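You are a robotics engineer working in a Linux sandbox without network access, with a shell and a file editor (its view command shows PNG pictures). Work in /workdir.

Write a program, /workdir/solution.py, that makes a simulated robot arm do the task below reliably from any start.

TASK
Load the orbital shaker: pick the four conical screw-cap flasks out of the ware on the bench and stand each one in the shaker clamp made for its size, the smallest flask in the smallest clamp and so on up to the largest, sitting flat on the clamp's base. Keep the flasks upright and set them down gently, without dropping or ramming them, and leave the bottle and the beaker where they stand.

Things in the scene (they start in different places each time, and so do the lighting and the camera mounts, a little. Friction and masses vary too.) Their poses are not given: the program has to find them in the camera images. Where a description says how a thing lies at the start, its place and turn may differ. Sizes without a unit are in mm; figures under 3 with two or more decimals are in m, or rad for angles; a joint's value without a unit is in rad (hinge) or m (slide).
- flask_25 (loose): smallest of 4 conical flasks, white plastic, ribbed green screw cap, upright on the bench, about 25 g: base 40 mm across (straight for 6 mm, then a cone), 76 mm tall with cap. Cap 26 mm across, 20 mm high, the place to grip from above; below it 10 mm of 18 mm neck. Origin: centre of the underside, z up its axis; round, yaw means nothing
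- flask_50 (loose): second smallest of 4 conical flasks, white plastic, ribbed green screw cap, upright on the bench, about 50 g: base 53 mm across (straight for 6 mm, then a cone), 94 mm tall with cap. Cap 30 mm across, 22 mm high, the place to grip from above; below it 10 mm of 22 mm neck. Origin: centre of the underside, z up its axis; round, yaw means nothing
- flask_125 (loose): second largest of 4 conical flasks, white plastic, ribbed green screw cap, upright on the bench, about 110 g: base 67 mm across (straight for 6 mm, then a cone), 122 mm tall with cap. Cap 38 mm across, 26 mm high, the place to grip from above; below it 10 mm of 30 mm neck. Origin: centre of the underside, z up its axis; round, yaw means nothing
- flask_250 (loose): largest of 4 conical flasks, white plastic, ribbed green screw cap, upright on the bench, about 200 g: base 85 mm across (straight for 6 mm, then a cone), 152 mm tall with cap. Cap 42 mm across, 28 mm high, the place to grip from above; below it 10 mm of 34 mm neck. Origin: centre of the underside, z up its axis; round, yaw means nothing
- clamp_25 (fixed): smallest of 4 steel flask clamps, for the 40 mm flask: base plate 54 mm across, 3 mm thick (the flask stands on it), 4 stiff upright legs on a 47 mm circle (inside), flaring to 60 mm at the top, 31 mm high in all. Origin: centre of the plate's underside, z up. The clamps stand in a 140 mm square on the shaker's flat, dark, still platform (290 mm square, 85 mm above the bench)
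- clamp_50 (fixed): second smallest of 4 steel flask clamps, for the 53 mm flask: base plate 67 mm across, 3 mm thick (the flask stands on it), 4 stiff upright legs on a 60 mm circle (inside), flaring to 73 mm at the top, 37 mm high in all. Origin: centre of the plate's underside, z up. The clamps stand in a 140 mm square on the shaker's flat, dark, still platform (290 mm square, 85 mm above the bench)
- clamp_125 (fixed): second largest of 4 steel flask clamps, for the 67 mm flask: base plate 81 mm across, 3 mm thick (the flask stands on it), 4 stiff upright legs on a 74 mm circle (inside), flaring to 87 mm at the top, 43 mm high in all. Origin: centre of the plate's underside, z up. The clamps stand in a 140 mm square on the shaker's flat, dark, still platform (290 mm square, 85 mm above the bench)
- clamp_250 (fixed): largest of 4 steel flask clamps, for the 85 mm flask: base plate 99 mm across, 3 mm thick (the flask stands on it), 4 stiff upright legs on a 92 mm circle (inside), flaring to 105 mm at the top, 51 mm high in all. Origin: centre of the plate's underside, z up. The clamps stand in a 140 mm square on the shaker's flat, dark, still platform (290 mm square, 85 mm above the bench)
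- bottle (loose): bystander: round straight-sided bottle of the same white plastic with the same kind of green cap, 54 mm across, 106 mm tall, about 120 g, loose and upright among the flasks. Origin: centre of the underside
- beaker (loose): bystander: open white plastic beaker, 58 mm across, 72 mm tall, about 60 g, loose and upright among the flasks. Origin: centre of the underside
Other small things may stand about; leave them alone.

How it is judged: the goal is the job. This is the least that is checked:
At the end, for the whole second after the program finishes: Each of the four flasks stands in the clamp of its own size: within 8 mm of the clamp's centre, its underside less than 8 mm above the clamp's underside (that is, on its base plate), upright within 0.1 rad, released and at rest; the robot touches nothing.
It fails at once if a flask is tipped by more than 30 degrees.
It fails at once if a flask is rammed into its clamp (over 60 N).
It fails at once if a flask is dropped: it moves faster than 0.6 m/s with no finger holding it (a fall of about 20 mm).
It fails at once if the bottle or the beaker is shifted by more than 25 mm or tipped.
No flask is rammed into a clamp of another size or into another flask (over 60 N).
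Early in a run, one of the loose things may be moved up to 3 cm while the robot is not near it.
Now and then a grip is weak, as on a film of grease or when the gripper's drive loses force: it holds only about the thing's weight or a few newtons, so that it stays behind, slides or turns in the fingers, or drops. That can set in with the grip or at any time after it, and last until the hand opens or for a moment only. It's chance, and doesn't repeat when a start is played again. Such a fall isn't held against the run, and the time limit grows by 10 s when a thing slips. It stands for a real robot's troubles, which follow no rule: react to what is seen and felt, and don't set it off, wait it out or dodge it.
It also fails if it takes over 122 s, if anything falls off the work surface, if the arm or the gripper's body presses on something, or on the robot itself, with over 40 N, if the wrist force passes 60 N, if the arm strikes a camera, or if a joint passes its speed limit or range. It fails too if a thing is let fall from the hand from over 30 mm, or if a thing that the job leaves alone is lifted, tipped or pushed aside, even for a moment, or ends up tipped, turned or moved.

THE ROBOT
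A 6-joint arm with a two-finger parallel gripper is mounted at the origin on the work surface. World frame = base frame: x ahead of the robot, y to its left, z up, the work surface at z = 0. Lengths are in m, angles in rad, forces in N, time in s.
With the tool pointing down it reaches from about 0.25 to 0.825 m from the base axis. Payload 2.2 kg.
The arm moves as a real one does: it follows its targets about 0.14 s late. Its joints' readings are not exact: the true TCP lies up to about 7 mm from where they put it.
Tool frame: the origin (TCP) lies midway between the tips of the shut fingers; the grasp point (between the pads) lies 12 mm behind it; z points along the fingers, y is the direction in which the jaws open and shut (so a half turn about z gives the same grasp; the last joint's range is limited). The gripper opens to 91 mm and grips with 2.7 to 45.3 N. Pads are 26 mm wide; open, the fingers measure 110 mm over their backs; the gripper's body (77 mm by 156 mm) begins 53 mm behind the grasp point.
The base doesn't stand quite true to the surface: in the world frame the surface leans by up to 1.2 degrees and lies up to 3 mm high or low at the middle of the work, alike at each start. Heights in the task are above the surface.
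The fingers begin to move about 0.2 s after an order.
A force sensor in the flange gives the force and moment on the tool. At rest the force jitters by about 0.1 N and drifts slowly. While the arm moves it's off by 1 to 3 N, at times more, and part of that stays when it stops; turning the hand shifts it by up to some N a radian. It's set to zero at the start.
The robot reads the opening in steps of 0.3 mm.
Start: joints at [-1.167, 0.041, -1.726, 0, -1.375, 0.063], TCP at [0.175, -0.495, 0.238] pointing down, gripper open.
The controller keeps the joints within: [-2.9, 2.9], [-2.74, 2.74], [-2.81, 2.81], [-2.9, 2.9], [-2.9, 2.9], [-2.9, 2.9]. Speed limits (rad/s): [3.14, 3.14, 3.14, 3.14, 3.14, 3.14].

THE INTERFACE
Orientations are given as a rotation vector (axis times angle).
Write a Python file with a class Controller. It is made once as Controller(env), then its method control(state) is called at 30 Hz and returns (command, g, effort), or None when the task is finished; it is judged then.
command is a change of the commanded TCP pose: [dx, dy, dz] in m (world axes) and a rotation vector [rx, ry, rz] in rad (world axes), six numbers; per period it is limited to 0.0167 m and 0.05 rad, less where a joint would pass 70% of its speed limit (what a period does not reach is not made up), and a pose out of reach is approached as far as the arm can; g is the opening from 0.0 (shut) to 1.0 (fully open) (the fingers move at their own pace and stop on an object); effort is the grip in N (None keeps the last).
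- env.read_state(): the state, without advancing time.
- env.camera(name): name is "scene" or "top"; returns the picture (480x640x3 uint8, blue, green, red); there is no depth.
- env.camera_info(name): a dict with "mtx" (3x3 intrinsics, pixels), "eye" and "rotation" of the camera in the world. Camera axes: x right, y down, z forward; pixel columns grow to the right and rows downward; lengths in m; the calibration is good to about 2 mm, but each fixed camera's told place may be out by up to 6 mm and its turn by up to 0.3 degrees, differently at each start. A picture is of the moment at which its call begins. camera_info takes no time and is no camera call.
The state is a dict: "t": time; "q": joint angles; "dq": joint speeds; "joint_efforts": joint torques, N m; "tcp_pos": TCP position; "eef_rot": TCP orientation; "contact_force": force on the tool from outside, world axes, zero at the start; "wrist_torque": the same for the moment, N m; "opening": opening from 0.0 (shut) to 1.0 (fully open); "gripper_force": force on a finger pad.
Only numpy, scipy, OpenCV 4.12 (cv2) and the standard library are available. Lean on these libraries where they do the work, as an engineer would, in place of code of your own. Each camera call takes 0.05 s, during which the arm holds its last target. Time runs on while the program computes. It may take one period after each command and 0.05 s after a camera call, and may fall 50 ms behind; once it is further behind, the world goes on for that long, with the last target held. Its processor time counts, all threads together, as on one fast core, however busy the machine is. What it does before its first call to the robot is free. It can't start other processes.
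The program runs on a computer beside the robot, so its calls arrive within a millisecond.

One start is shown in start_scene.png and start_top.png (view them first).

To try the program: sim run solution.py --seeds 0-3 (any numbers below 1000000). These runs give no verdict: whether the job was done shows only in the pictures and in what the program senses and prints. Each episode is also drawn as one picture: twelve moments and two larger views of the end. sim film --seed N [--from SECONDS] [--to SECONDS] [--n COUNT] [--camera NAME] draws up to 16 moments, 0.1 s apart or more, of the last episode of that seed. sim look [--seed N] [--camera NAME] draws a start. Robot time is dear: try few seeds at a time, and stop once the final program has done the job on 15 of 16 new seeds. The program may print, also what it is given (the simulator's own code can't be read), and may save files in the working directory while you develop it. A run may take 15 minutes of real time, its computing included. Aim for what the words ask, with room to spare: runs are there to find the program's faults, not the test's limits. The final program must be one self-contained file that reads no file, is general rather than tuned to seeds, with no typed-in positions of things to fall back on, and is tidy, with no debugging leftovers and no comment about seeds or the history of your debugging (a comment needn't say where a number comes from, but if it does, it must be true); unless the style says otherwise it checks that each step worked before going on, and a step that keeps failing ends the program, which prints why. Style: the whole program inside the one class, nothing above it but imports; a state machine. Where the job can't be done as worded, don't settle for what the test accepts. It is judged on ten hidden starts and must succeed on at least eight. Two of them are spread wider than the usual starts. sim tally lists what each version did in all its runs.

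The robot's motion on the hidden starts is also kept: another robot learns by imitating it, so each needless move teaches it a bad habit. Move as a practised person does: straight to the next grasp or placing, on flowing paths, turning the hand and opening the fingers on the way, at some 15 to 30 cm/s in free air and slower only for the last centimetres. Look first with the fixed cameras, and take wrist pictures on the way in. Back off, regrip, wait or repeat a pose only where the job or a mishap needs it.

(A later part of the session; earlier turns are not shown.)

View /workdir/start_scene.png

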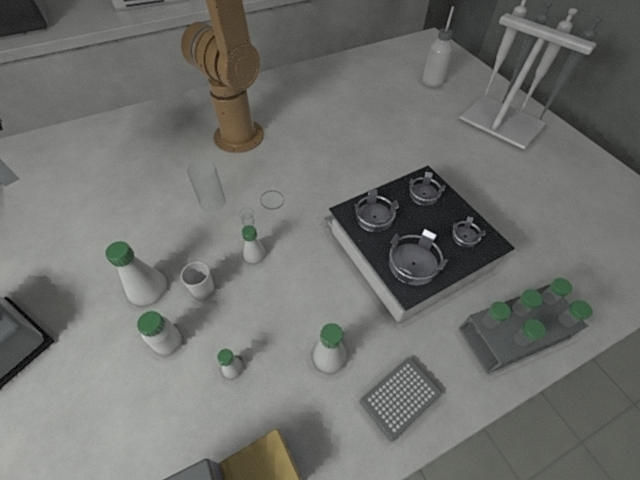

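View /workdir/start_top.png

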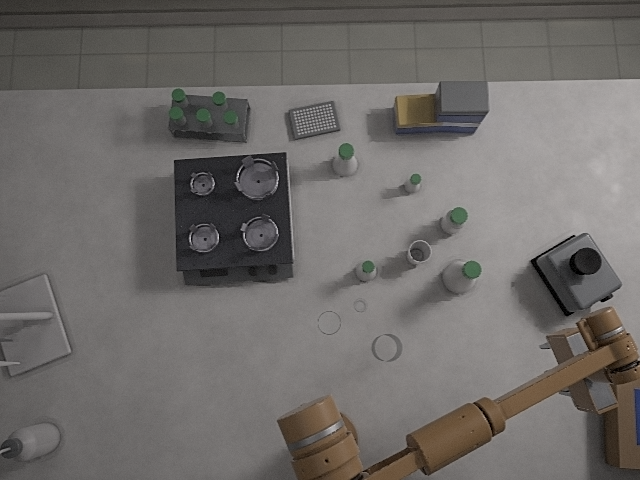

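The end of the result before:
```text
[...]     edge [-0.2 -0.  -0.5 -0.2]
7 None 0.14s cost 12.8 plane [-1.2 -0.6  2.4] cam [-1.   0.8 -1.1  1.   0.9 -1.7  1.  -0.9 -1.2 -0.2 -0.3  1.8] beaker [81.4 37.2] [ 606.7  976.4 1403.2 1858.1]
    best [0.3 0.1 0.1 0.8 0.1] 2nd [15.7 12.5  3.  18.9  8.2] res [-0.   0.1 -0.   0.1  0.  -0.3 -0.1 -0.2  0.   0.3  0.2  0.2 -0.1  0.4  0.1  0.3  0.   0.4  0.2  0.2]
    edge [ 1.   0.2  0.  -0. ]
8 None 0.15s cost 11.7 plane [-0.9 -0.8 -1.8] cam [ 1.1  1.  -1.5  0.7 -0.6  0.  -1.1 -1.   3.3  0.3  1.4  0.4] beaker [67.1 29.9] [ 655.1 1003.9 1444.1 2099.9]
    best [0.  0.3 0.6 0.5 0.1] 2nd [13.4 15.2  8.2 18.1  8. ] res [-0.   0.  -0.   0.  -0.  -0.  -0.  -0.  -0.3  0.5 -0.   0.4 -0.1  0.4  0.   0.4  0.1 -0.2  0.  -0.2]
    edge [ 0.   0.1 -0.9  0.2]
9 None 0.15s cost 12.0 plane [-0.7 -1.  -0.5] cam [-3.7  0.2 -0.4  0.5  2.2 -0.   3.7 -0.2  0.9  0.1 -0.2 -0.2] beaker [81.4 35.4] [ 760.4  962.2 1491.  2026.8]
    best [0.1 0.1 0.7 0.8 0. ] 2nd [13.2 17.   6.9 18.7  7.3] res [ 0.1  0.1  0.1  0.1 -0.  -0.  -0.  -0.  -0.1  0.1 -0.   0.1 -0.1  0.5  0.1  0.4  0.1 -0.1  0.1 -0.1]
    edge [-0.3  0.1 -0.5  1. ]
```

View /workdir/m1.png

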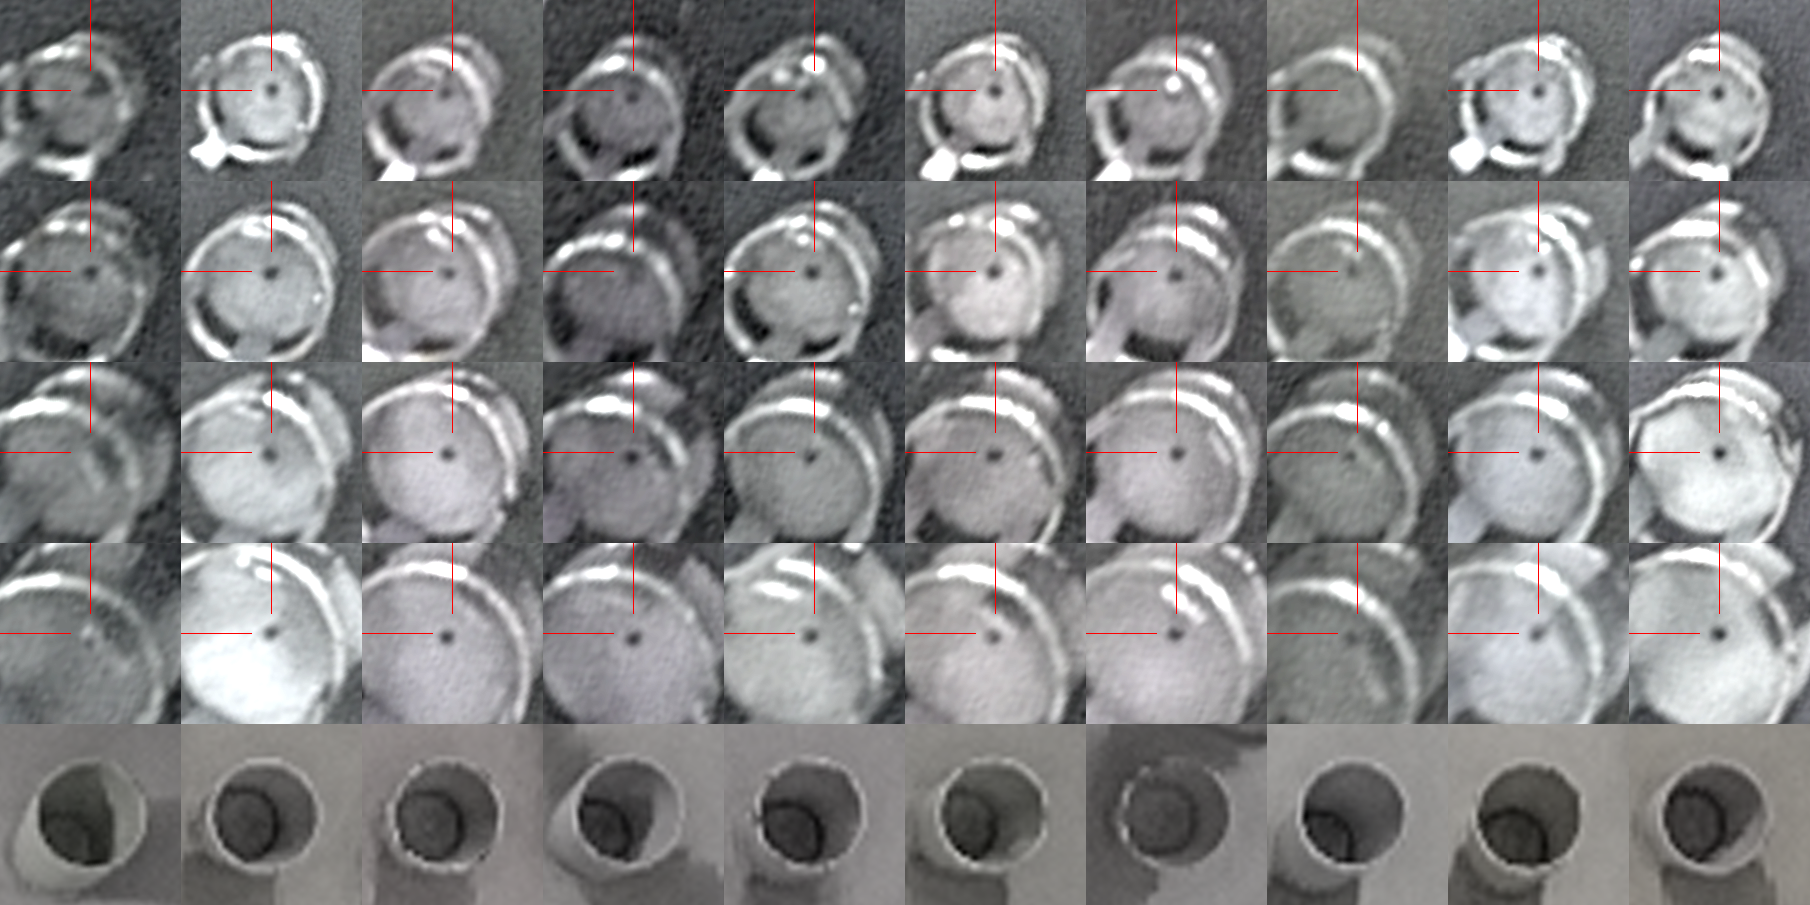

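```bash
cd /workdir; cat > part_main.py <<'E'

    PERIOD = 1 / 30
    CRUISE, CREEP, ACCELERATION, TURN_RATE = 0.28, 0.015, 0.7, 1.2
    STROKE, JAW_MARGIN, EFFORT = 0.091, 0.028, 30.0
    CLEARANCE = 0.02
    MAX_TRIES = 4

    def __init__(self, env):
        self.env = env
        fields = ("name", "radius", "height", "cap_radius", "cap_height", "clamp_height")
        self.capped = [SimpleNamespace(**dict(zip(fields, row)), z=0.0, loaded=False, tries=0)
                       for row in (*self.FLASKS, self.BOTTLE)]
        self.flasks = self.capped[:4]
        self.told = {}
        for name in self.CAMERAS:
            info = env.camera_info(name)
            self.told[name] = SimpleNamespace(
                mtx=np.array(info["mtx"]), eye=np.array(info["eye"]),
                rot=Rotation.from_rotvec(info["rotation"]).as_matrix())
        self.state, self.since, self.failed_looks = "survey", 0.0, 0
        self.sent = self.path = None
        self.jaws = self.STROKE
        self.hand_offset = np.zeros(3)
        self.forces = []

    # ------------------------------------------------------------------ state machine

    def control(self, state):
        self.now = state
        self.forces = self.forces[-14:] + [np.array(state["contact_force"])]
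        getattr(self, "state_" + self.state)()
        if self.state == "end":
            return None
        return self.next_command(), min(self.jaws / self.STROKE, 1.0), self.EFFORT

    def enter(self, state):
        self.state, self.since = state, self.now["t"]

    def give_up(self, reason):
        print("Stopped: " + reason)
        self.enter("end")

    def state_survey(self):
        problem = self.map_bench({name: self.env.camera(name) for name in self.CAMERAS})
        if problem is None:
            self.sent = self.hand_pose(self.now)
            self.start_reach()
        else:
            self.failed_looks += 1
            if self.failed_looks >= self.MAX_TRIES:
                self.give_up(problem)

    def start_reach(self):
        flask = self.flask = [f for f in self.flasks if not f.loaded][-1]
        flask.tries += 1
        if flask.tries > self.MAX_TRIES:
            return self.give_up(f"{flask.name} could not be loaded in {self.MAX_TRIES} tries")
        self.plan(self.grasp_point(flask), self.choose_yaw(flask),
                  rise=self.flask_exit(), drop=flask.cap_height + 0.02, held=None)
        self.looks = [0.7, 0.1]
        self.enter("reach")

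    def flask_exit(self):
        return 0.04 if self.state != "survey" else 0.0

    def state_reach(self):
        flask, path = self.flask, self.path
        if path.clock > path.risen:
            self.jaws = 2 * flask.cap_radius + self.JAW_MARGIN
        if self.looks and path.clock > path.dropping - self.looks[0]:
            self.looks.pop(0)
            self.look()
            path.goal = self.grasp_point(flask)
        if path.clock >= path.times[-1]:
            self.jaws = 0.0
            self.enter("grip")

    def state_grip(self):
        flask = self.flask
        width = self.now["opening"] * self.STROKE
        if self.now["gripper_force"] > 0.5 * self.EFFORT and abs(width - 2 * flask.cap_radius) < 0.004:
            self.look()
            seat = self.at_height(flask.clamp, self.PLATE_Z + flask.height - flask.cap_height)
            self.plan(seat - [0, 0, 0.008], self.facing_camera(flask.clamp, 0.3), rise=0.05,
                      drop=flask.clamp_height + 0.025, held=flask)
            self.looks = [0.25]
            self.enter("carry")
        elif self.now["t"] - self.since > 1.5:
            self.give_up("no grip")

    def state_carry(self):
        path = self.path
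        if self.now["opening"] * self.STROKE < 2 * self.flask.cap_radius - 0.005:
            return self.give_up("lost")
        if self.looks and path.clock > path.dropping - self.looks[0]:
            self.looks.pop(0)
            self.look()
        if path.clock > path.dropping:
            self.enter("seat")

    def state_seat(self):
        path = self.path
        push = np.mean(self.forces[-2:], 0) - np.median(self.forces[:-4], 0)
        if push[2] > 4 or path.clock >= path.times[-1]:
            self.halt()
            self.flask.loaded = True
            self.flask.xy, self.flask.z = self.flask.clamp, self.PLATE_Z
            self.jaws = 2 * self.flask.cap_radius + self.JAW_MARGIN
            self.enter("release")
            self.looks = [0]

    def state_release(self):
        if self.looks:
            self.looks.pop()
            self.look()
        if self.now["opening"] * self.STROKE > 2 * self.flask.cap_radius + 0.01:
            if all(f.loaded for f in self.flasks):
                self.plan(self.sent[0] + self.hand_offset + [0, 0, 0.08], self.path.yaws[-1], 0.04, 0, None)
                self.enter("withdraw")
            else:
                self.start_reach()

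    def state_withdraw(self):
        if self.path.clock >= self.path.times[-1]:
            self.look()
            self.enter("end")

    def look(self):
        for name in self.CAMERAS:
            self.snap(name)

    def snap(self, name):
        state = self.env.read_state()
        return self.env.camera(name), state

    # ------------------------------------------------------------------ motion

    def hand_pose(self, state):
        """The hand's position and rotation matrix as the arm reports them, in the bench frame."""
        return ((state["tcp_pos"] - self.origin) @ self.tilt,
                self.tilt.T @ Rotation.from_rotvec(state["eef_rot"]).as_matrix())

    def yaw(self):
        return np.arctan2(self.sent[1][1, 0], self.sent[1][0, 0])

    def grasp_point(self, flask):
        return self.at_height(flask.xy, flask.z + flask.height - flask.cap_height)

    def facing_camera(self, xy, slack):
        """The yaw nearest the present one at which the scene camera sees between the fingers."""
        dx, dy = self.cams["scene"].eye[:2] - xy
        return np.clip(self.yaw(), np.arctan2(dy, dx) - slack, np.arctan2(dy, dx) + slack)

    def choose_yaw(self, flask):
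        return self.facing_camera(flask.xy, 0.6)

    def obstacles(self, skip):
        """Upright cylinders (x, y, radius, top) round everything but the thing to skip."""
        rows = []
        for thing in self.capped:
            if thing is not skip:
                rows.append((*thing.xy, thing.cap_radius, thing.z + thing.height))
                rows.append((*thing.xy, thing.radius, thing.z + 0.6 * thing.height))
        for flask in self.flasks:
            rows.append((*flask.clamp, flask.radius + 0.012, self.PLATFORM_Z + flask.clamp_height))
        rows.append((*self.shaker[:2], self.PLATFORM_HALF * np.sqrt(2), self.PLATFORM_Z))
        return np.array(rows)

    def safe_height(self, xy, held):
        """The lowest TCP height at each xy at which hand and load clear everything."""
        parts = [(0.085, 0.045), (0.045, 0.0)]
        if held:
            parts.append((held.radius, held.cap_height - held.height))
        things = self.obstacles(held)
        gaps = np.linalg.norm(xy[:, None] - things[:, :2], axis=2) - things[:, 2]
        tops = [np.where(gaps < radius + 0.015, things[:, 3], self.BEAKER_HEIGHT).max(1) - bottom
                for radius, bottom in parts]
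        return np.max(tops, 0) + self.CLEARANCE

    def arc(self, start, end, held):
        """The shortest Bezier arch from start to end that clears everything on the way."""
        u = np.linspace(0, 1, 200)[:, None]
        basis = np.hstack([(1 - u) ** 3, 3 * u * (1 - u) ** 2, 3 * u ** 2 * (1 - u), u ** 3])
        xy = start[:2] + basis[:, 2:].sum(1)[:, None] * (end - start)[:2]
        floor = self.safe_height(xy, held)
        for point in (start, end):
            floor[np.linalg.norm(xy - point[:2], axis=1) < 0.008] = 0
        handles = np.arange(0.03, 0.5, 0.015)
        ups = np.r_[0, handles] if self.state == "survey" else handles
        controls = np.array([(start[2], start[2] + up, end[2] + down, end[2])
                             for up in ups for down in handles])
        heights = controls @ basis.T
        lengths = np.hypot(np.diff(heights), np.linalg.norm(np.diff(xy, axis=0), axis=1)).sum(1)
        intrusion = np.maximum(floor - heights, 0).max(1)
        return self.at_height(xy, heights[np.argmin(lengths + 100 * intrusion)])

    def plan(self, goal, yaw, rise, drop, held):
        """Time a path: straight up by rise, over an arch, and straight down by drop to goal."""
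        start = self.sent[0] + self.hand_offset
        top, entry = start + [0, 0, rise], goal + [0, 0, drop]
        middle = self.arc(top, entry, held) if drop else [top, entry]
        corners = np.vstack([start, middle, goal])
        lengths = np.r_[0, np.cumsum(np.linalg.norm(np.diff(corners, axis=0), axis=1))]
        run = np.linspace(0, lengths[-1], 400)
        points = np.column_stack([np.interp(run, lengths, axis) for axis in corners.T])
        step, left = run[1], run[-1] - run
        bend = np.linalg.norm(ndimage.gaussian_filter1d(
            np.gradient(np.gradient(points, step, axis=0), step, axis=0), 0.008 / step, axis=0), axis=1)
        speed = np.minimum(self.CRUISE, np.sqrt(1.5 * self.ACCELERATION / (bend + 1e-6)))
        if held:
            speed = np.minimum(speed, self.CREEP + 3 * np.maximum(left - 0.011, 0))
        elif drop:
            speed = np.minimum(speed, 0.04 + 3 * left)
        swing = yaw - self.yaw()
        speed = np.minimum(speed, self.TURN_RATE * max(run[-1] - rise - drop, 0.02) / (1.5 * abs(swing) + 1e-6))
        speed[[0, -1]] = 0
        gain = 2 * self.ACCELERATION * run
        squared = np.minimum.accumulate(speed ** 2 - gain) + gain
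        squared = np.minimum.accumulate((squared + gain)[::-1])[::-1] - gain
        speed = np.sqrt(np.maximum(squared, 0))
        times = np.r_[0, np.cumsum(2 * step / (speed[1:] + speed[:-1]))]
        risen, dropping = np.interp([rise, run[-1] - drop], run, times)
        u = np.clip((times - risen) / max(dropping - risen, 1e-6), 0, 1)
        self.path = SimpleNamespace(
            points=points, times=times, yaws=self.yaw() + swing * u * u * (3 - 2 * u),
            risen=risen, dropping=dropping, clock=0.0, stamp=None,
            goal=goal, trim=-self.hand_offset)

    def halt(self):
        """Drop the path, and take back the part of the descent that the arm has yet to make."""
        self.path = SimpleNamespace(**vars(self.path))
        position = self.sent[0].copy()
        position[2] = max(position[2], self.hand_pose(self.now)[0][2] - 0.0005)
        self.path.points = (position + self.hand_offset)[None]
        self.path.times, self.path.yaws = np.zeros(1), np.array([self.yaw()])
        self.path.goal, self.path.trim = self.path.points[0], -self.hand_offset

    def next_command(self):
        path = self.path
        if path is None:
            return np.zeros(6)
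        elapsed = self.PERIOD if path.stamp is None else self.now["t"] - path.stamp
        path.stamp = self.now["t"]
        path.clock += min(elapsed, 1.5 * self.PERIOD)
        error = path.goal - path.points[-1] - self.hand_offset - path.trim
        path.trim = path.trim + error * min(0.3, 0.004 / (np.linalg.norm(error) + 1e-9))
        position = path.trim + [np.interp(path.clock, path.times, axis) for axis in path.points.T]
        rotation = Rotation.from_euler("xz", [np.pi, np.interp(path.clock, path.times, path.yaws)])
        move = position - self.sent[0]
        move *= min(1, 0.016 / (np.linalg.norm(move) + 1e-9))
        twist = Rotation.from_matrix(rotation.as_matrix() @ self.sent[1].T).as_rotvec()
        twist *= min(1, 0.048 / (np.linalg.norm(twist) + 1e-9))
        self.sent = self.sent[0] + move, Rotation.from_rotvec(twist).as_matrix() @ self.sent[1]
        return np.r_[self.tilt @ move, self.tilt @ twist]
E
cat > devtail.py <<'E'

import pickle as _pk, time as _tm, os as _os
_Base=Controller
class _Env:
    def __init__(s,e,c): s.e=e; s.c=c; s.pics=[]
    def __getattr__(s,n): return getattr(s.e,n)
    def camera(s,n):
        st=s.e.read_state(); im=s.e.camera(n)
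        s.pics.append((n,s.c.state,getattr(getattr(s.c,'flask',None),'name',''),st,im)); return im
class Controller(_Base):
    def __init__(s,env):
        s._log=[]; s._env=_Env(env,s); super().__init__(s._env)
        s._name='runs/%s.pkl'%('%.4f'%env.camera_info('top')['eye'][2]+'_%.4f'%env.camera_info('top')['eye'][0]); print(s._name)
    def _dump(s):
        _pk.dump(dict(log=s._log,pics=s._env.pics,vars={k:v for k,v in vars(s).items() if k not in('env','_env','_log','fit')}),open(s._name,'wb'))
    def enter(s,n):
        if n in VERB or not VERB: print('%.2f %s'%(s.now['t'],n),getattr(getattr(s,'flask',None),'name',''),'w %.1f f %.1f'%(s.now['opening']*91,s.now['gripper_force']),'z %.1f'%((s.hand_pose(s.now)[0]+s.hand_offset)[2]*1e3),'off',(s.hand_offset*1e3).round(1))
        super().enter(n)
    def control(s,st):
        try: r=super().control(st)
        except Exception:
            s._dump(); raise
        s._log.append((st,s.state,s.sent,s.jaws,s.hand_offset.copy()))
        if r is None or st['t']>115: s._dump(); return None
        return r
VERB=()
E
mkdir -p runs; cat > mk.sh <<'E'
cat part_head.py part_main.py part_vision.py > solution.py; cat solution.py devtail.py > dev.py
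E
sh mk.sh; sim run dev.py --seeds 0-2
```

```text
seed 0: stopped at 17.88 s: the force at the wrist passed 60 N (17.88 s, 0.16 s of it while the program computed)
  peaks (forces smoothed over 0.04 s; joint_speed as a share of its limit): {'wrist_N': 61.11, 'joint_speed': 0.27}
  printed:
    runs/1.5142_0.1948.pkl
    0.00 reach flask_250 w 91.1 f 0.0 z 231.8 off [0. 0. 0.]
    2.49 grip flask_250 w 70.1 f 0.0 z 129.6 off [0. 0. 0.]
    3.02 carry flask_250 w 41.3 f 30.0 z 125.1 off [0. 0. 0.]
    5.22 seat flask_250 w 41.3 f 30.0 z 290.8 off [0. 0. 0.]
    6.29 release flask_250 w 41.3 f 30.0 z 216.0 off [0. 0. 0.]
    6.66 reach flask_125 w 55.1 f 0.0 z 215.8 off [0. 0. 0.]
    9.93 grip flask_125 w 66.0 f 0.0 z 103.1 off [0. 0. 0.]
    10.46 carry flask_125 w 37.2 f 30.0 z 97.2 off [0. 0. 0.]
    14.09 seat flask_125 w 37.2 f 30.0 z 280.1 off [0. 0. 0.]
    14.99 release flask_125 w 37.2 f 30.0 z 190.1 off [0. 0. 0.]
    15.36 reach flask_50 w 51.0 f 0.0 z 189.8 off [0. 0. 0.]
seed 1: ran (21.36 s, 0.16 s of it while the program computed)
  peaks (forces smoothed over 0.04 s; joint_speed as a share of its limit): {'wrist_N': 4.55, 'joint_speed': 0.31}
  printed:
    runs/1.5356_0.1761.pkl
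    0.00 reach flask_250 w 91.1 f 0.0 z 239.6 off [0. 0. 0.]
    2.62 grip flask_250 w 70.1 f 0.0 z 129.6 off [0. 0. 0.]
    3.16 carry flask_250 w 41.0 f 30.0 z 125.0 off [0. 0. 0.]
    6.09 seat flask_250 w 41.0 f 30.0 z 291.4 off [0. 0. 0.]
    7.26 release flask_250 w 41.0 f 30.0 z 214.3 off [0. 0. 0.]
    7.62 reach flask_125 w 54.8 f 0.0 z 214.1 off [0. 0. 0.]
    10.93 grip flask_125 w 66.0 f 0.0 z 102.3 off [0. 0. 0.]
    11.46 carry flask_125 w 37.2 f 30.0 z 97.2 off [0. 0. 0.]
    14.49 seat flask_125 w 37.2 f 30.0 z 259.3 off [0. 0. 0.]
    14.86 release flask_125 w 37.2 f 30.0 z 213.8 off [0. 0. 0.]
    15.22 reach flask_50 w 51.0 f 0.1 z 208.8 off [0. 0. 0.]
    18.99 grip flask_50 w 57.9 f 0.0 z 77.9 off [0. 0. 0.]
    19.52 carry flask_50 w 29.1 f 30.0 z 73.0 off [0. 0. 0.]
    Stopped: lost
    20.06 end flask_50 w 21.9 f 0.0 z 102.7 off [0. 0. 0.]
seed 2: stopped at 11.43 s: the force at the wrist passed 60 N (11.43 s, 0.17 s of it while the program computed)
  peaks (forces smoothed over 0.04 s; joint_speed as a share of its limit): {'wrist_N': 60.19, 'joint_speed': 0.34}
  printed:
    runs/1.5425_0.1873.pkl
    0.00 reach flask_250 w 91.1 f 0.0 z 235.1 off [0. 0. 0.]
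    3.50 grip flask_250 w 70.1 f 0.0 z 129.6 off [0. 0. 0.]
    4.03 carry flask_250 w 41.3 f 30.0 z 125.1 off [0. 0. 0.]
    6.43 seat flask_250 w 41.3 f 30.0 z 292.2 off [0. 0. 0.]
    7.60 release flask_250 w 41.3 f 30.0 z 214.1 off [0. 0. 0.]
    7.97 reach flask_125 w 55.1 f 0.0 z 213.9 off [0. 0. 0.]
seed 0 drawn, picture: /workdir/pics/film_14_0.png
seed 1 drawn, picture: /workdir/pics/film_14_1.png
seed 2 drawn, picture: /workdir/pics/film_14_2.png
3 run
```

View /workdir/pics/film_14_2.png

```bash
cd /workdir; ls -la runs; cat > vl.py <<'E'
import sys,pickle,numpy as np
np.set_printoptions(precision=1,suppress=True,linewidth=200)
d=pickle.load(open(sys.argv[1],'rb'));a,b=map(float,sys.argv[2:4]);n=int(sys.argv[4]) if len(sys.argv)>4 else 1;v=d['vars']
for st,s,sent,j,off in [l for l in d['log'] if a<=l[0]['t']<=b][::n]:
    p=(st['tcp_pos']-v['origin'])@v['tilt']
    print('%.2f %-7s'%(st['t'],s),sent[0]*1e3,(p-sent[0])*1e3,st['contact_force'],st['wrist_torque']*100,'w %.1f f %.1f'%(st['opening']*91,st['gripper_force']))
E
python vl.py runs/1.5356_0.1761.pkl 6.0 7.7;python vl.py runs/1.5356_0.1761.pkl 14.3 15.3; python vl.py runs/1.5356_0.1761.pkl 19.2 21
```

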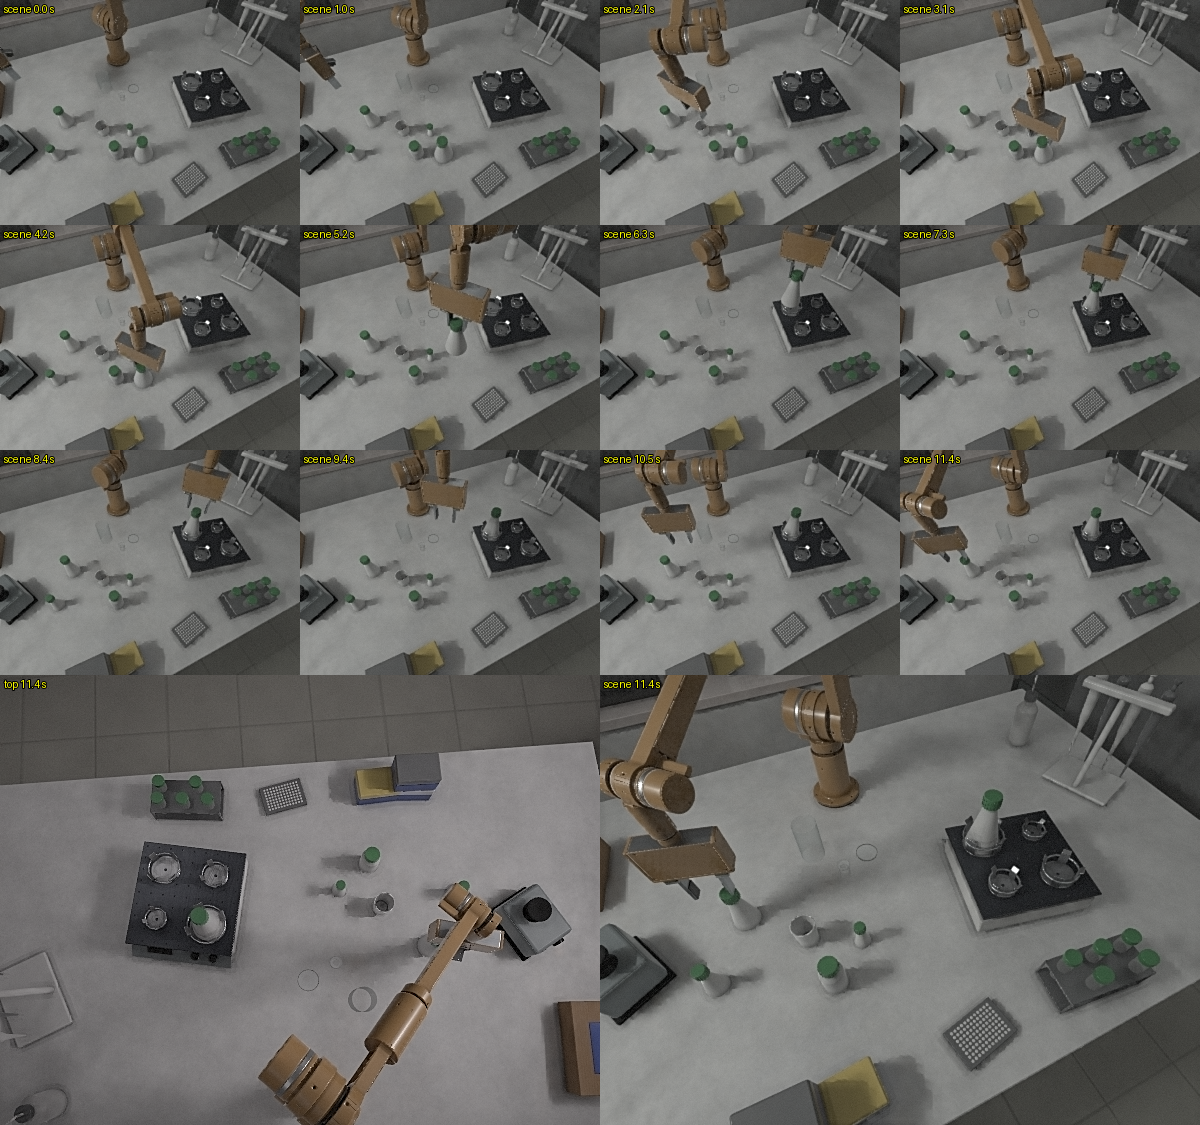

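```text
total 25644
drwxr-xr-x 2 agent agent     4096 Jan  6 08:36 .
drwxr-xr-x 5 agent agent     4096 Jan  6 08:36 ..
-rw-r--r-- 1 agent agent 26247766 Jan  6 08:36 1.5356_0.1761.pkl
6.03 carry   [478.9 371.5 283.2] [ -5.6 -33.3  12.2] [ 1.8  1.4 -1.6] [ 1.8 -2.9  4. ] w 41.0 f 30.0
6.06 carry   [479.1 373.4 278.9] [ -4.8 -28.5  14.6] [ 2.1  1.4 -0.6] [10.  -2.3  4.6] w 41.0 f 30.0
6.09 seat    [479.1 373.4 273.5] [ -3.9 -22.1  17.9] [ 1.7  3.2 -1.8] [13.1 -1.3  4.3] w 41.0 f 30.0
6.12 seat    [479.1 373.4 267.6] [ -3.1 -16.4  21.2] [ 1.7  3.5 -1.9] [14.4 -0.9  4. ] w 41.0 f 30.0
6.16 seat    [479.1 373.4 262.1] [ -2.4 -11.5  23.6] [ 2.4  3.5 -2.3] [18.7 -0.3  3.7] w 41.0 f 30.0
6.19 seat    [479.1 373.4 257.2] [-1.7 -7.7 24.9] [ 1.6  4.5 -1.6] [20.1 -2.3  4.5] w 41.0 f 30.0
6.22 seat    [479.1 373.4 252.7] [-1.  -4.9 25.6] [ 0.6  3.5 -3.4] [7.7 8.8 4.4] w 41.0 f 30.0
6.26 seat    [479.1 373.4 248.6] [ 0.3 -2.4 26.9] [ 1.7  3.5 -0.5] [15.6 -1.9  3.7] w 41.0 f 30.0
6.29 seat    [479.1 373.4 244.9] [ 1.5 -0.6 27.2] [ 2.5  2.5 -1.7] [14.  -8.1  3.8] w 41.0 f 30.0
6.33 seat    [479.1 373.4 241.6] [ 2.   0.3 26.5] [ 1.2  2.4 -2.5] [12.4 -5.3  4.1] w 41.0 f 30.0
6.36 seat    [479.1 373.4 238.6] [ 2.   0.5 24.8] [ 1.4  3.  -2.4] [ 8.2 -2.2  4. ] w 41.0 f 30.0
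6.39 seat    [479.1 373.4 235.9] [ 1.8  0.4 22.7] [ 1.1  3.  -2.3] [ 4.4 -1.4  4.1] w 41.0 f 30.0
6.42 seat    [479.1 373.4 233.4] [ 1.4  0.3 20.5] [0.5 3.9 4.3] [28.2 33.4  3.9] w 41.0 f 30.0
6.46 seat    [479.1 373.4 231.2] [ 1.1  0.2 18.5] [ 0.8  2.7 -3.6] [21.4 21.   3.8] w 41.0 f 30.0
6.49 seat    [479.1 373.4 229.2] [ 0.8  0.1 16.6] [ 0.9  2.2 -2.6] [23.1 19.2  3.5] w 41.0 f 30.0
6.53 seat    [479.1 373.4 227.3] [ 0.6 -0.1 14.7] [ 1.3  2.1 -2.4] [19.1 18.1  3.8] w 41.0 f 30.0
6.56 seat    [479.1 373.4 225.7] [ 0.5 -0.1 13.2] [ 0.9  3.7 -2.1] [31.2 10.7  5. ] w 41.0 f 30.0
6.59 seat    [479.1 373.4 224.2] [ 0.5 -0.1 11.9] [ 1.1  2.8 -2.4] [30.4  5.3  4.6] w 41.0 f 30.0
6.62 seat    [479.1 373.4 222.9] [ 0.4 -0.  10.8] [ 1.6  3.3 -2.4] [34.2  4.6  4.5] w 41.0 f 30.0
6.66 seat    [479.1 373.4 221.6] [ 0.4 -0.   9.8] [ 1.   2.6 -2.2] [34.5  2.   3.9] w 41.0 f 30.0
6.69 seat    [479.1 373.4 220.6] [ 0.4 -0.   9. ] [ 0.7  2.5 -1.3] [35.9  1.6  4.2] w 41.0 f 30.0
6.72 seat    [479.1 373.4 219.5] [0.3 0.  8.3] [ 1.2  2.3 -1.6] [35.9  0.8  3.6] w 41.0 f 30.0
6.76 seat    [479.1 373.4 218.7] [0.3 0.  7.5] [ 1.6  3.  -1.6] [37.2 -2.   3.9] w 41.0 f 30.0
6.79 seat    [479.1 373.4 217.8] [0.3 0.1 6.9] [ 1.3  3.3 -2.6] [38.8 -2.4  5.1] w 41.0 f 30.0
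6.83 seat    [479.1 373.4 217.1] [0.3 0.1 6.3] [ 1.4  3.5 -2.5] [39.4 -4.6  4.7] w 41.0 f 30.0
6.86 seat    [479.1 373.4 216.4] [0.3 0.1 5.8] [ 1.9  4.1 -2.1] [41.4 -6.1  5.3] w 41.0 f 30.0
6.89 seat    [479.1 373.4 215.8] [0.2 0.1 5.4] [ 1.7  2.9 -2.2] [42.2 -7.7  5.3] w 41.0 f 30.0
6.92 seat    [479.1 373.4 215.2] [0.2 0.1 5. ] [ 1.3  3.7 -2. ] [44.  -9.3  5.5] w 41.0 f 30.0
6.96 seat    [479.1 373.4 214.7] [0.2 0.1 4.6] [ 1.3  4.  -1.6] [ 44.8 -10.3   4.3] w 41.0 f 30.0
6.99 seat    [479.1 373.4 214.1] [0.2 0.1 4.4] [ 2.   3.5 -1.9] [ 45.8 -11.9   3.9] w 41.0 f 30.0
7.03 seat    [479.1 373.4 213.6] [0.2 0.1 4.2] [ 1.8  3.4 -1.6] [ 47.6 -13.1   5.3] w 41.0 f 30.0
7.06 seat    [479.1 373.4 213.1] [0.2 0.1 4. ] [ 2.1  3.4 -2.1] [ 48.2 -13.9   5.3] w 41.0 f 30.0
7.09 seat    [479.1 373.4 212.6] [0.2 0.1 3.9] [ 1.9  3.6 -1.9] [ 49.8 -15.5   4.9] w 41.0 f 30.0
7.12 seat    [479.1 373.4 212.1] [0.1 0.1 3.8] [ 1.7  4.  -1.3] [ 50.5 -16.5   4.6] w 41.0 f 30.0
7.16 seat    [479.1 373.4 211.6] [0.1 0.1 3.7] [ 1.7  4.2 -2. ] [ 51.4 -17.4   5. ] w 41.0 f 30.0
7.19 seat    [479.1 373.4 211.1] [0.1 0.1 3.7] [ 1.6  3.9 -1.9] [ 52.5 -18.6   4.9] w 41.0 f 30.0
7.22 seat    [479.1 373.4 210.6] [0.1 0.1 3.7] [0.5 1.9 3.2] [34.1 -8.1  3.7] w 41.0 f 30.0
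7.26 release [479.1 373.4 213.8] [0.2 0.  0.5] [0.8 2.8 4.1] [43.6 -8.8  4.1] w 41.0 f 30.0
7.29 release [479.1 373.4 213.8] [0.3 0.  0.5] [0.2 1.8 4.6] [21.3 14.3  2.7] w 41.0 f 30.0
7.42 release [479.1 373.4 213.8] [0.3 0.1 0.5] [-0.2  2.1  4.6] [20.9 16.6  2.3] w 41.0 f 30.0
7.46 release [479.1 373.4 213.8] [0.3 0.1 0.5] [0.  2.  4.9] [20.  16.   2.5] w 41.0 f 30.0
7.49 release [479.1 373.4 213.8] [ 0.3 -0.1  0.3] [0.9 1.6 0. ] [-1.3  6.4  2.8] w 42.6 f 0.3
7.53 release [479.1 373.4 213.8] [ 0.3 -0.   0.4] [1.  2.1 0.5] [ 3.1 -1.2  3.8] w 44.7 f 0.0
7.56 release [479.1 373.4 213.8] [ 0.3 -0.   0.3] [ 1.1  1.7 -0. ] [ 2.2 -0.2  3.7] w 47.9 f 0.0
7.59 release [479.1 373.4 213.8] [ 0.3 -0.   0.4] [1.2 2.  0.5] [ 3.5 -1.5  4. ] w 51.3 f 0.0
7.62 reach   [479.1 373.4 214.6] [ 0.3 -0.  -0.5] [ 1.3  2.2 -0.1] [ 2.9 -0.7  3.8] w 54.8 f 0.0
7.66 reach   [479.1 373.4 215.4] [ 0.3 -0.  -1.2] [1.1 1.9 0.7] [ 3.3 -1.5  4.5] w 58.5 f 0.0
7.69 reach   [479.1 373.4 217.3] [ 0.3 -0.  -3.2] [ 1.4  1.8 -0. ] [ 2.5 -0.7  3.9] w 62.3 f 0.0
14.32 carry   [350.9 330.2 253.9] [ 18.7 -26.7  15. ] [ 0.9  2.  -0.3] [0.8 0.1 4. ] w 37.2 f 30.0
14.36 carry   [347.7 334.9 251.5] [ 19.7 -27.9  16.1] [ 1.5  0.8 -0.3] [-6.1 -6.9  3.7] w 37.2 f 30.0
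14.39 carry   [345.  338.8 248.9] [ 19.5 -27.3  17. ] [1.9 1.1 0.2] [-3.8 -5.2  4. ] w 37.2 f 30.0
14.43 carry   [343.  341.8 245.7] [ 18.1 -25.   18.2] [ 1.9  1.8 -1.1] [ 3.7 -0.7  4.5] w 37.2 f 30.0
14.46 carry   [342.6 342.4 240.9] [ 14.9 -20.3  20.8] [ 1.   4.  -1.6] [5.5 1.2 3.9] w 37.2 f 30.0
14.49 seat    [342.6 342.4 235.4] [ 11.5 -15.3  23.9] [ 1.1  3.6 -1.7] [7.3 3.3 4.2] w 37.2 f 30.0
14.53 seat    [342.6 342.4 230.4] [  8.6 -10.8  26.3] [ 0.3  3.4 -0.7] [10.2  6.1  5. ] w 37.2 f 30.0
14.56 seat    [342.6 342.4 225.8] [ 6.4 -7.1 27.6] [ 0.6  3.8 -1. ] [12.   4.6  3. ] w 37.2 f 30.0
14.59 seat    [342.6 342.4 221.6] [ 4.7 -4.4 27.8] [ 0.9  3.1 -1.1] [13.   3.   4.3] w 37.2 f 30.0
14.62 seat    [342.6 342.4 217.8] [ 3.4 -2.6 26.8] [ 1.6  3.4 -0.1] [10.4  1.9  4.1] w 37.2 f 30.0
14.66 seat    [342.6 342.4 214.4] [ 2.4 -1.7 25. ] [ 1.9  2.3 -0.8] [9.2 3.5 3.4] w 37.2 f 30.0
14.69 seat    [342.6 342.4 211.3] [ 1.8 -1.4 22.9] [ 1.6  1.9 -1.2] [6.  0.6 4.4] w 37.2 f 30.0
14.72 seat    [342.6 342.4 208.6] [ 1.3 -1.3 20.7] [ 0.9  2.1 -1.1] [4.2 0.5 5. ] w 37.2 f 30.0
14.76 seat    [342.6 342.4 206. ] [ 1.  -1.3 18.6] [ 2.1  2.6 -1.6] [4.  0.3 3.8] w 37.2 f 30.0
14.79 seat    [342.6 342.4 203.7] [ 0.7 -1.3 16.7] [ 2.3  1.4 -1.2] [ 3.8 -0.2  4.5] w 37.2 f 30.0
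14.82 seat    [342.6 342.4 201.7] [ 0.6 -1.1 15.2] [1.3 2.8 6.8] [ 61.1 -18.3   8. ] w 37.2 f 30.0
14.86 release [342.6 342.4 213.3] [ 0.8 -0.6  0.5] [ 1.8  2.9 -0.7] [35.  -8.4  4.8] w 37.2 f 30.0
14.89 release [342.6 342.4 213.3] [ 0.8 -0.4 -2.2] [2.6 3.4 0.3] [ 49.7 -16.7   4.9] w 37.2 f 30.0
15.03 release [342.6 342.4 213.3] [ 0.4 -0.2 -4.6] [ 3.   4.1 -0.8] [ 72.2 -43.8   5.8] w 37.2 f 30.0
15.06 release [342.6 342.4 213.3] [ 0.4 -0.3 -4.6] [ 3.9  5.4 -1.2] [ 93.6 -60.7   7.5] w 37.2 f 30.0
15.09 release [342.6 342.4 213.3] [-0.2 -1.2 -4.6] [1.4 1.2 0.6] [ 1.4 -1.1  4.4] w 38.5 f 0.0
15.12 release [342.6 342.4 213.3] [-1.  -2.2 -4.6] [1.  1.3 0.6] [-1.3  1.8  3.7] w 41.0 f 0.0
15.16 release [342.6 342.4 213.3] [-1.2 -2.4 -4.6] [ 1.6  2.4 -0.6] [ 42.7 -31.4  10.5] w 44.1 f 2.4
15.19 release [342.6 342.4 213.3] [-1.3 -2.4 -4.6] [ 2.4  3.4 -0.7] [ 19.4 -12.6   5.3] w 47.2 f 0.1
15.22 reach   [342.6 342.4 214.2] [-1.3 -2.5 -5.5] [ 1.8  2.5 -0.4] [ 8.1 -5.6  3.6] w 51.0 f 0.1
15.26 reach   [342.6 342.4 215.1] [-1.4 -2.5 -6.1] [ 1.7  2.5 -0.8] [ 6.2 -2.3  4.1] w 54.4 f 0.1
15.29 reach   [342.6 342.4 216.9] [-1.3 -2.3 -7.3] [ 1.1  2.4 -0.4] [ 4.1 -0.8  4.3] w 58.2 f 0.0
19.23 grip    [ 362.  -351.6   72. ] [ 0.5 -0.6  1.4] [1.8 3.  0.3] [ 2.9 -1.3  5.7] w 56.6 f 0.0
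19.26 grip    [ 362.  -351.6   72. ] [ 0.5 -0.6  1.4] [1.7 2.8 0.3] [ 2.9 -1.6  6.2] w 54.1 f 0.0
19.29 grip    [ 362.  -351.6   72. ] [ 0.5 -0.6  1.3] [1.9 3.2 0.1] [ 3.3 -1.2  5.8] w 51.3 f 0.0
19.32 grip    [ 362.  -351.6   72. ] [ 0.4 -0.6  1.3] [1.7 3.  0.3] [ 2.7 -1.2  6.2] w 47.9 f 0.0
19.36 grip    [ 362.  -351.6   72. ] [ 0.4 -0.6  1.2] [1.8 3.2 0.2] [ 3.2 -1.5  6.3] w 44.1 f 0.0
19.39 grip    [ 362.  -351.6   72. ] [ 0.4 -0.6  1.2] [2.  3.  0.1] [ 2.7 -1.5  6. ] w 40.7 f 0.0
19.43 grip    [ 362.  -351.6   72. ] [ 0.3 -0.5  1.1] [2.  3.1 0.3] [ 3.2 -1.3  6.2] w 36.9 f 0.0
19.46 grip    [ 362.  -351.6   72. ] [ 0.3 -0.5  1.1] [2.  3.  0.3] [ 2.7 -0.6  6. ] w 33.2 f 0.0
19.49 grip    [ 362.  -351.6   72. ] [ 0.3 -0.5  1.1] [1.9 2.6 0. ] [ 0.3 -0.1  5.6] w 29.7 f 9.6
19.52 carry   [ 362.  -351.6   72.9] [ 0.2 -0.5  0.1] [1.9 2.5 0.3] [ 3.2 -3.4  6.2] w 29.1 f 30.0
19.66 carry   [ 362.  -351.6   74.5] [ 0.2 -0.5 -1.5] [1.7 2.8 0.9] [ 2.3 -2.1  6.2] w 29.1 f 30.0
19.69 carry   [ 362.  -351.6   76.8] [ 0.2 -0.5 -3.8] [1.4 2.8 0.6] [0.9 2.6 6. ] w 29.4 f 22.5
19.73 carry   [ 362.  -351.6   79.9] [ 0.2 -0.5 -6.9] [1.5 3.1 0. ] [1.3 0.4 5.6] w 29.7 f 7.1
19.76 carry   [ 362.  -351.6   83.8] [  0.2  -0.5 -10.8] [1.7 3.1 0.1] [2.1 0.3 5.8] w 29.7 f 3.6
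19.79 carry   [ 362.  -351.6   88.5] [  0.2  -0.5 -15.5] [ 1.7  3.  -0.2] [ 2.2 -0.1  5.7] w 29.7 f 3.0
19.82 carry   [ 362.  -351.6   93.9] [ -0.2  -0.1 -20.5] [ 2.7  2.3 -0.4] [-1.4 -3.   5.1] w 29.7 f 2.9
19.86 carry   [ 362.  -351.6  100.1] [ -1.3   0.8 -25.6] [ 1.7  2.6 -1.2] [-2.9  0.8  5.6] w 29.4 f 3.1
19.89 carry   [ 362.  -351.6  107.1] [ -2.5   1.8 -30.7] [ 1.9  3.8 -0.6] [-0.4 -1.7  6.7] w 29.4 f 2.9
19.93 carry   [ 362.  -351.6  114.9] [ -3.6   2.8 -35.6] [ 1.3  3.  -2.2] [3.8 1.7 5.5] w 29.4 f 2.9
19.96 carry   [ 362.  -351.6  123.4] [ -4.2   3.3 -39.9] [ 1.3  3.8 -1.1] [4.2 1.7 6.5] w 29.4 f 2.9
19.99 carry   [ 362.1 -351.2  132.7] [ -4.2   2.8 -43.6] [ 0.9  2.9 -1.1] [ 4.9 -1.5  5.7] w 29.4 f 2.9
20.02 carry   [ 362.4 -350.   141.9] [ -4.2   1.4 -46.3] [ 1.2  3.5 -1.6] [ 4.5 -2.3  6.7] w 29.1 f 2.5
20.06 end     [ 362.4 -350.   141.9] [ -3.9   1.1 -39.2] [-0.4  3.7  0.1] [ 2.6 -1.8  5.5] w 21.9 f 0.0
```

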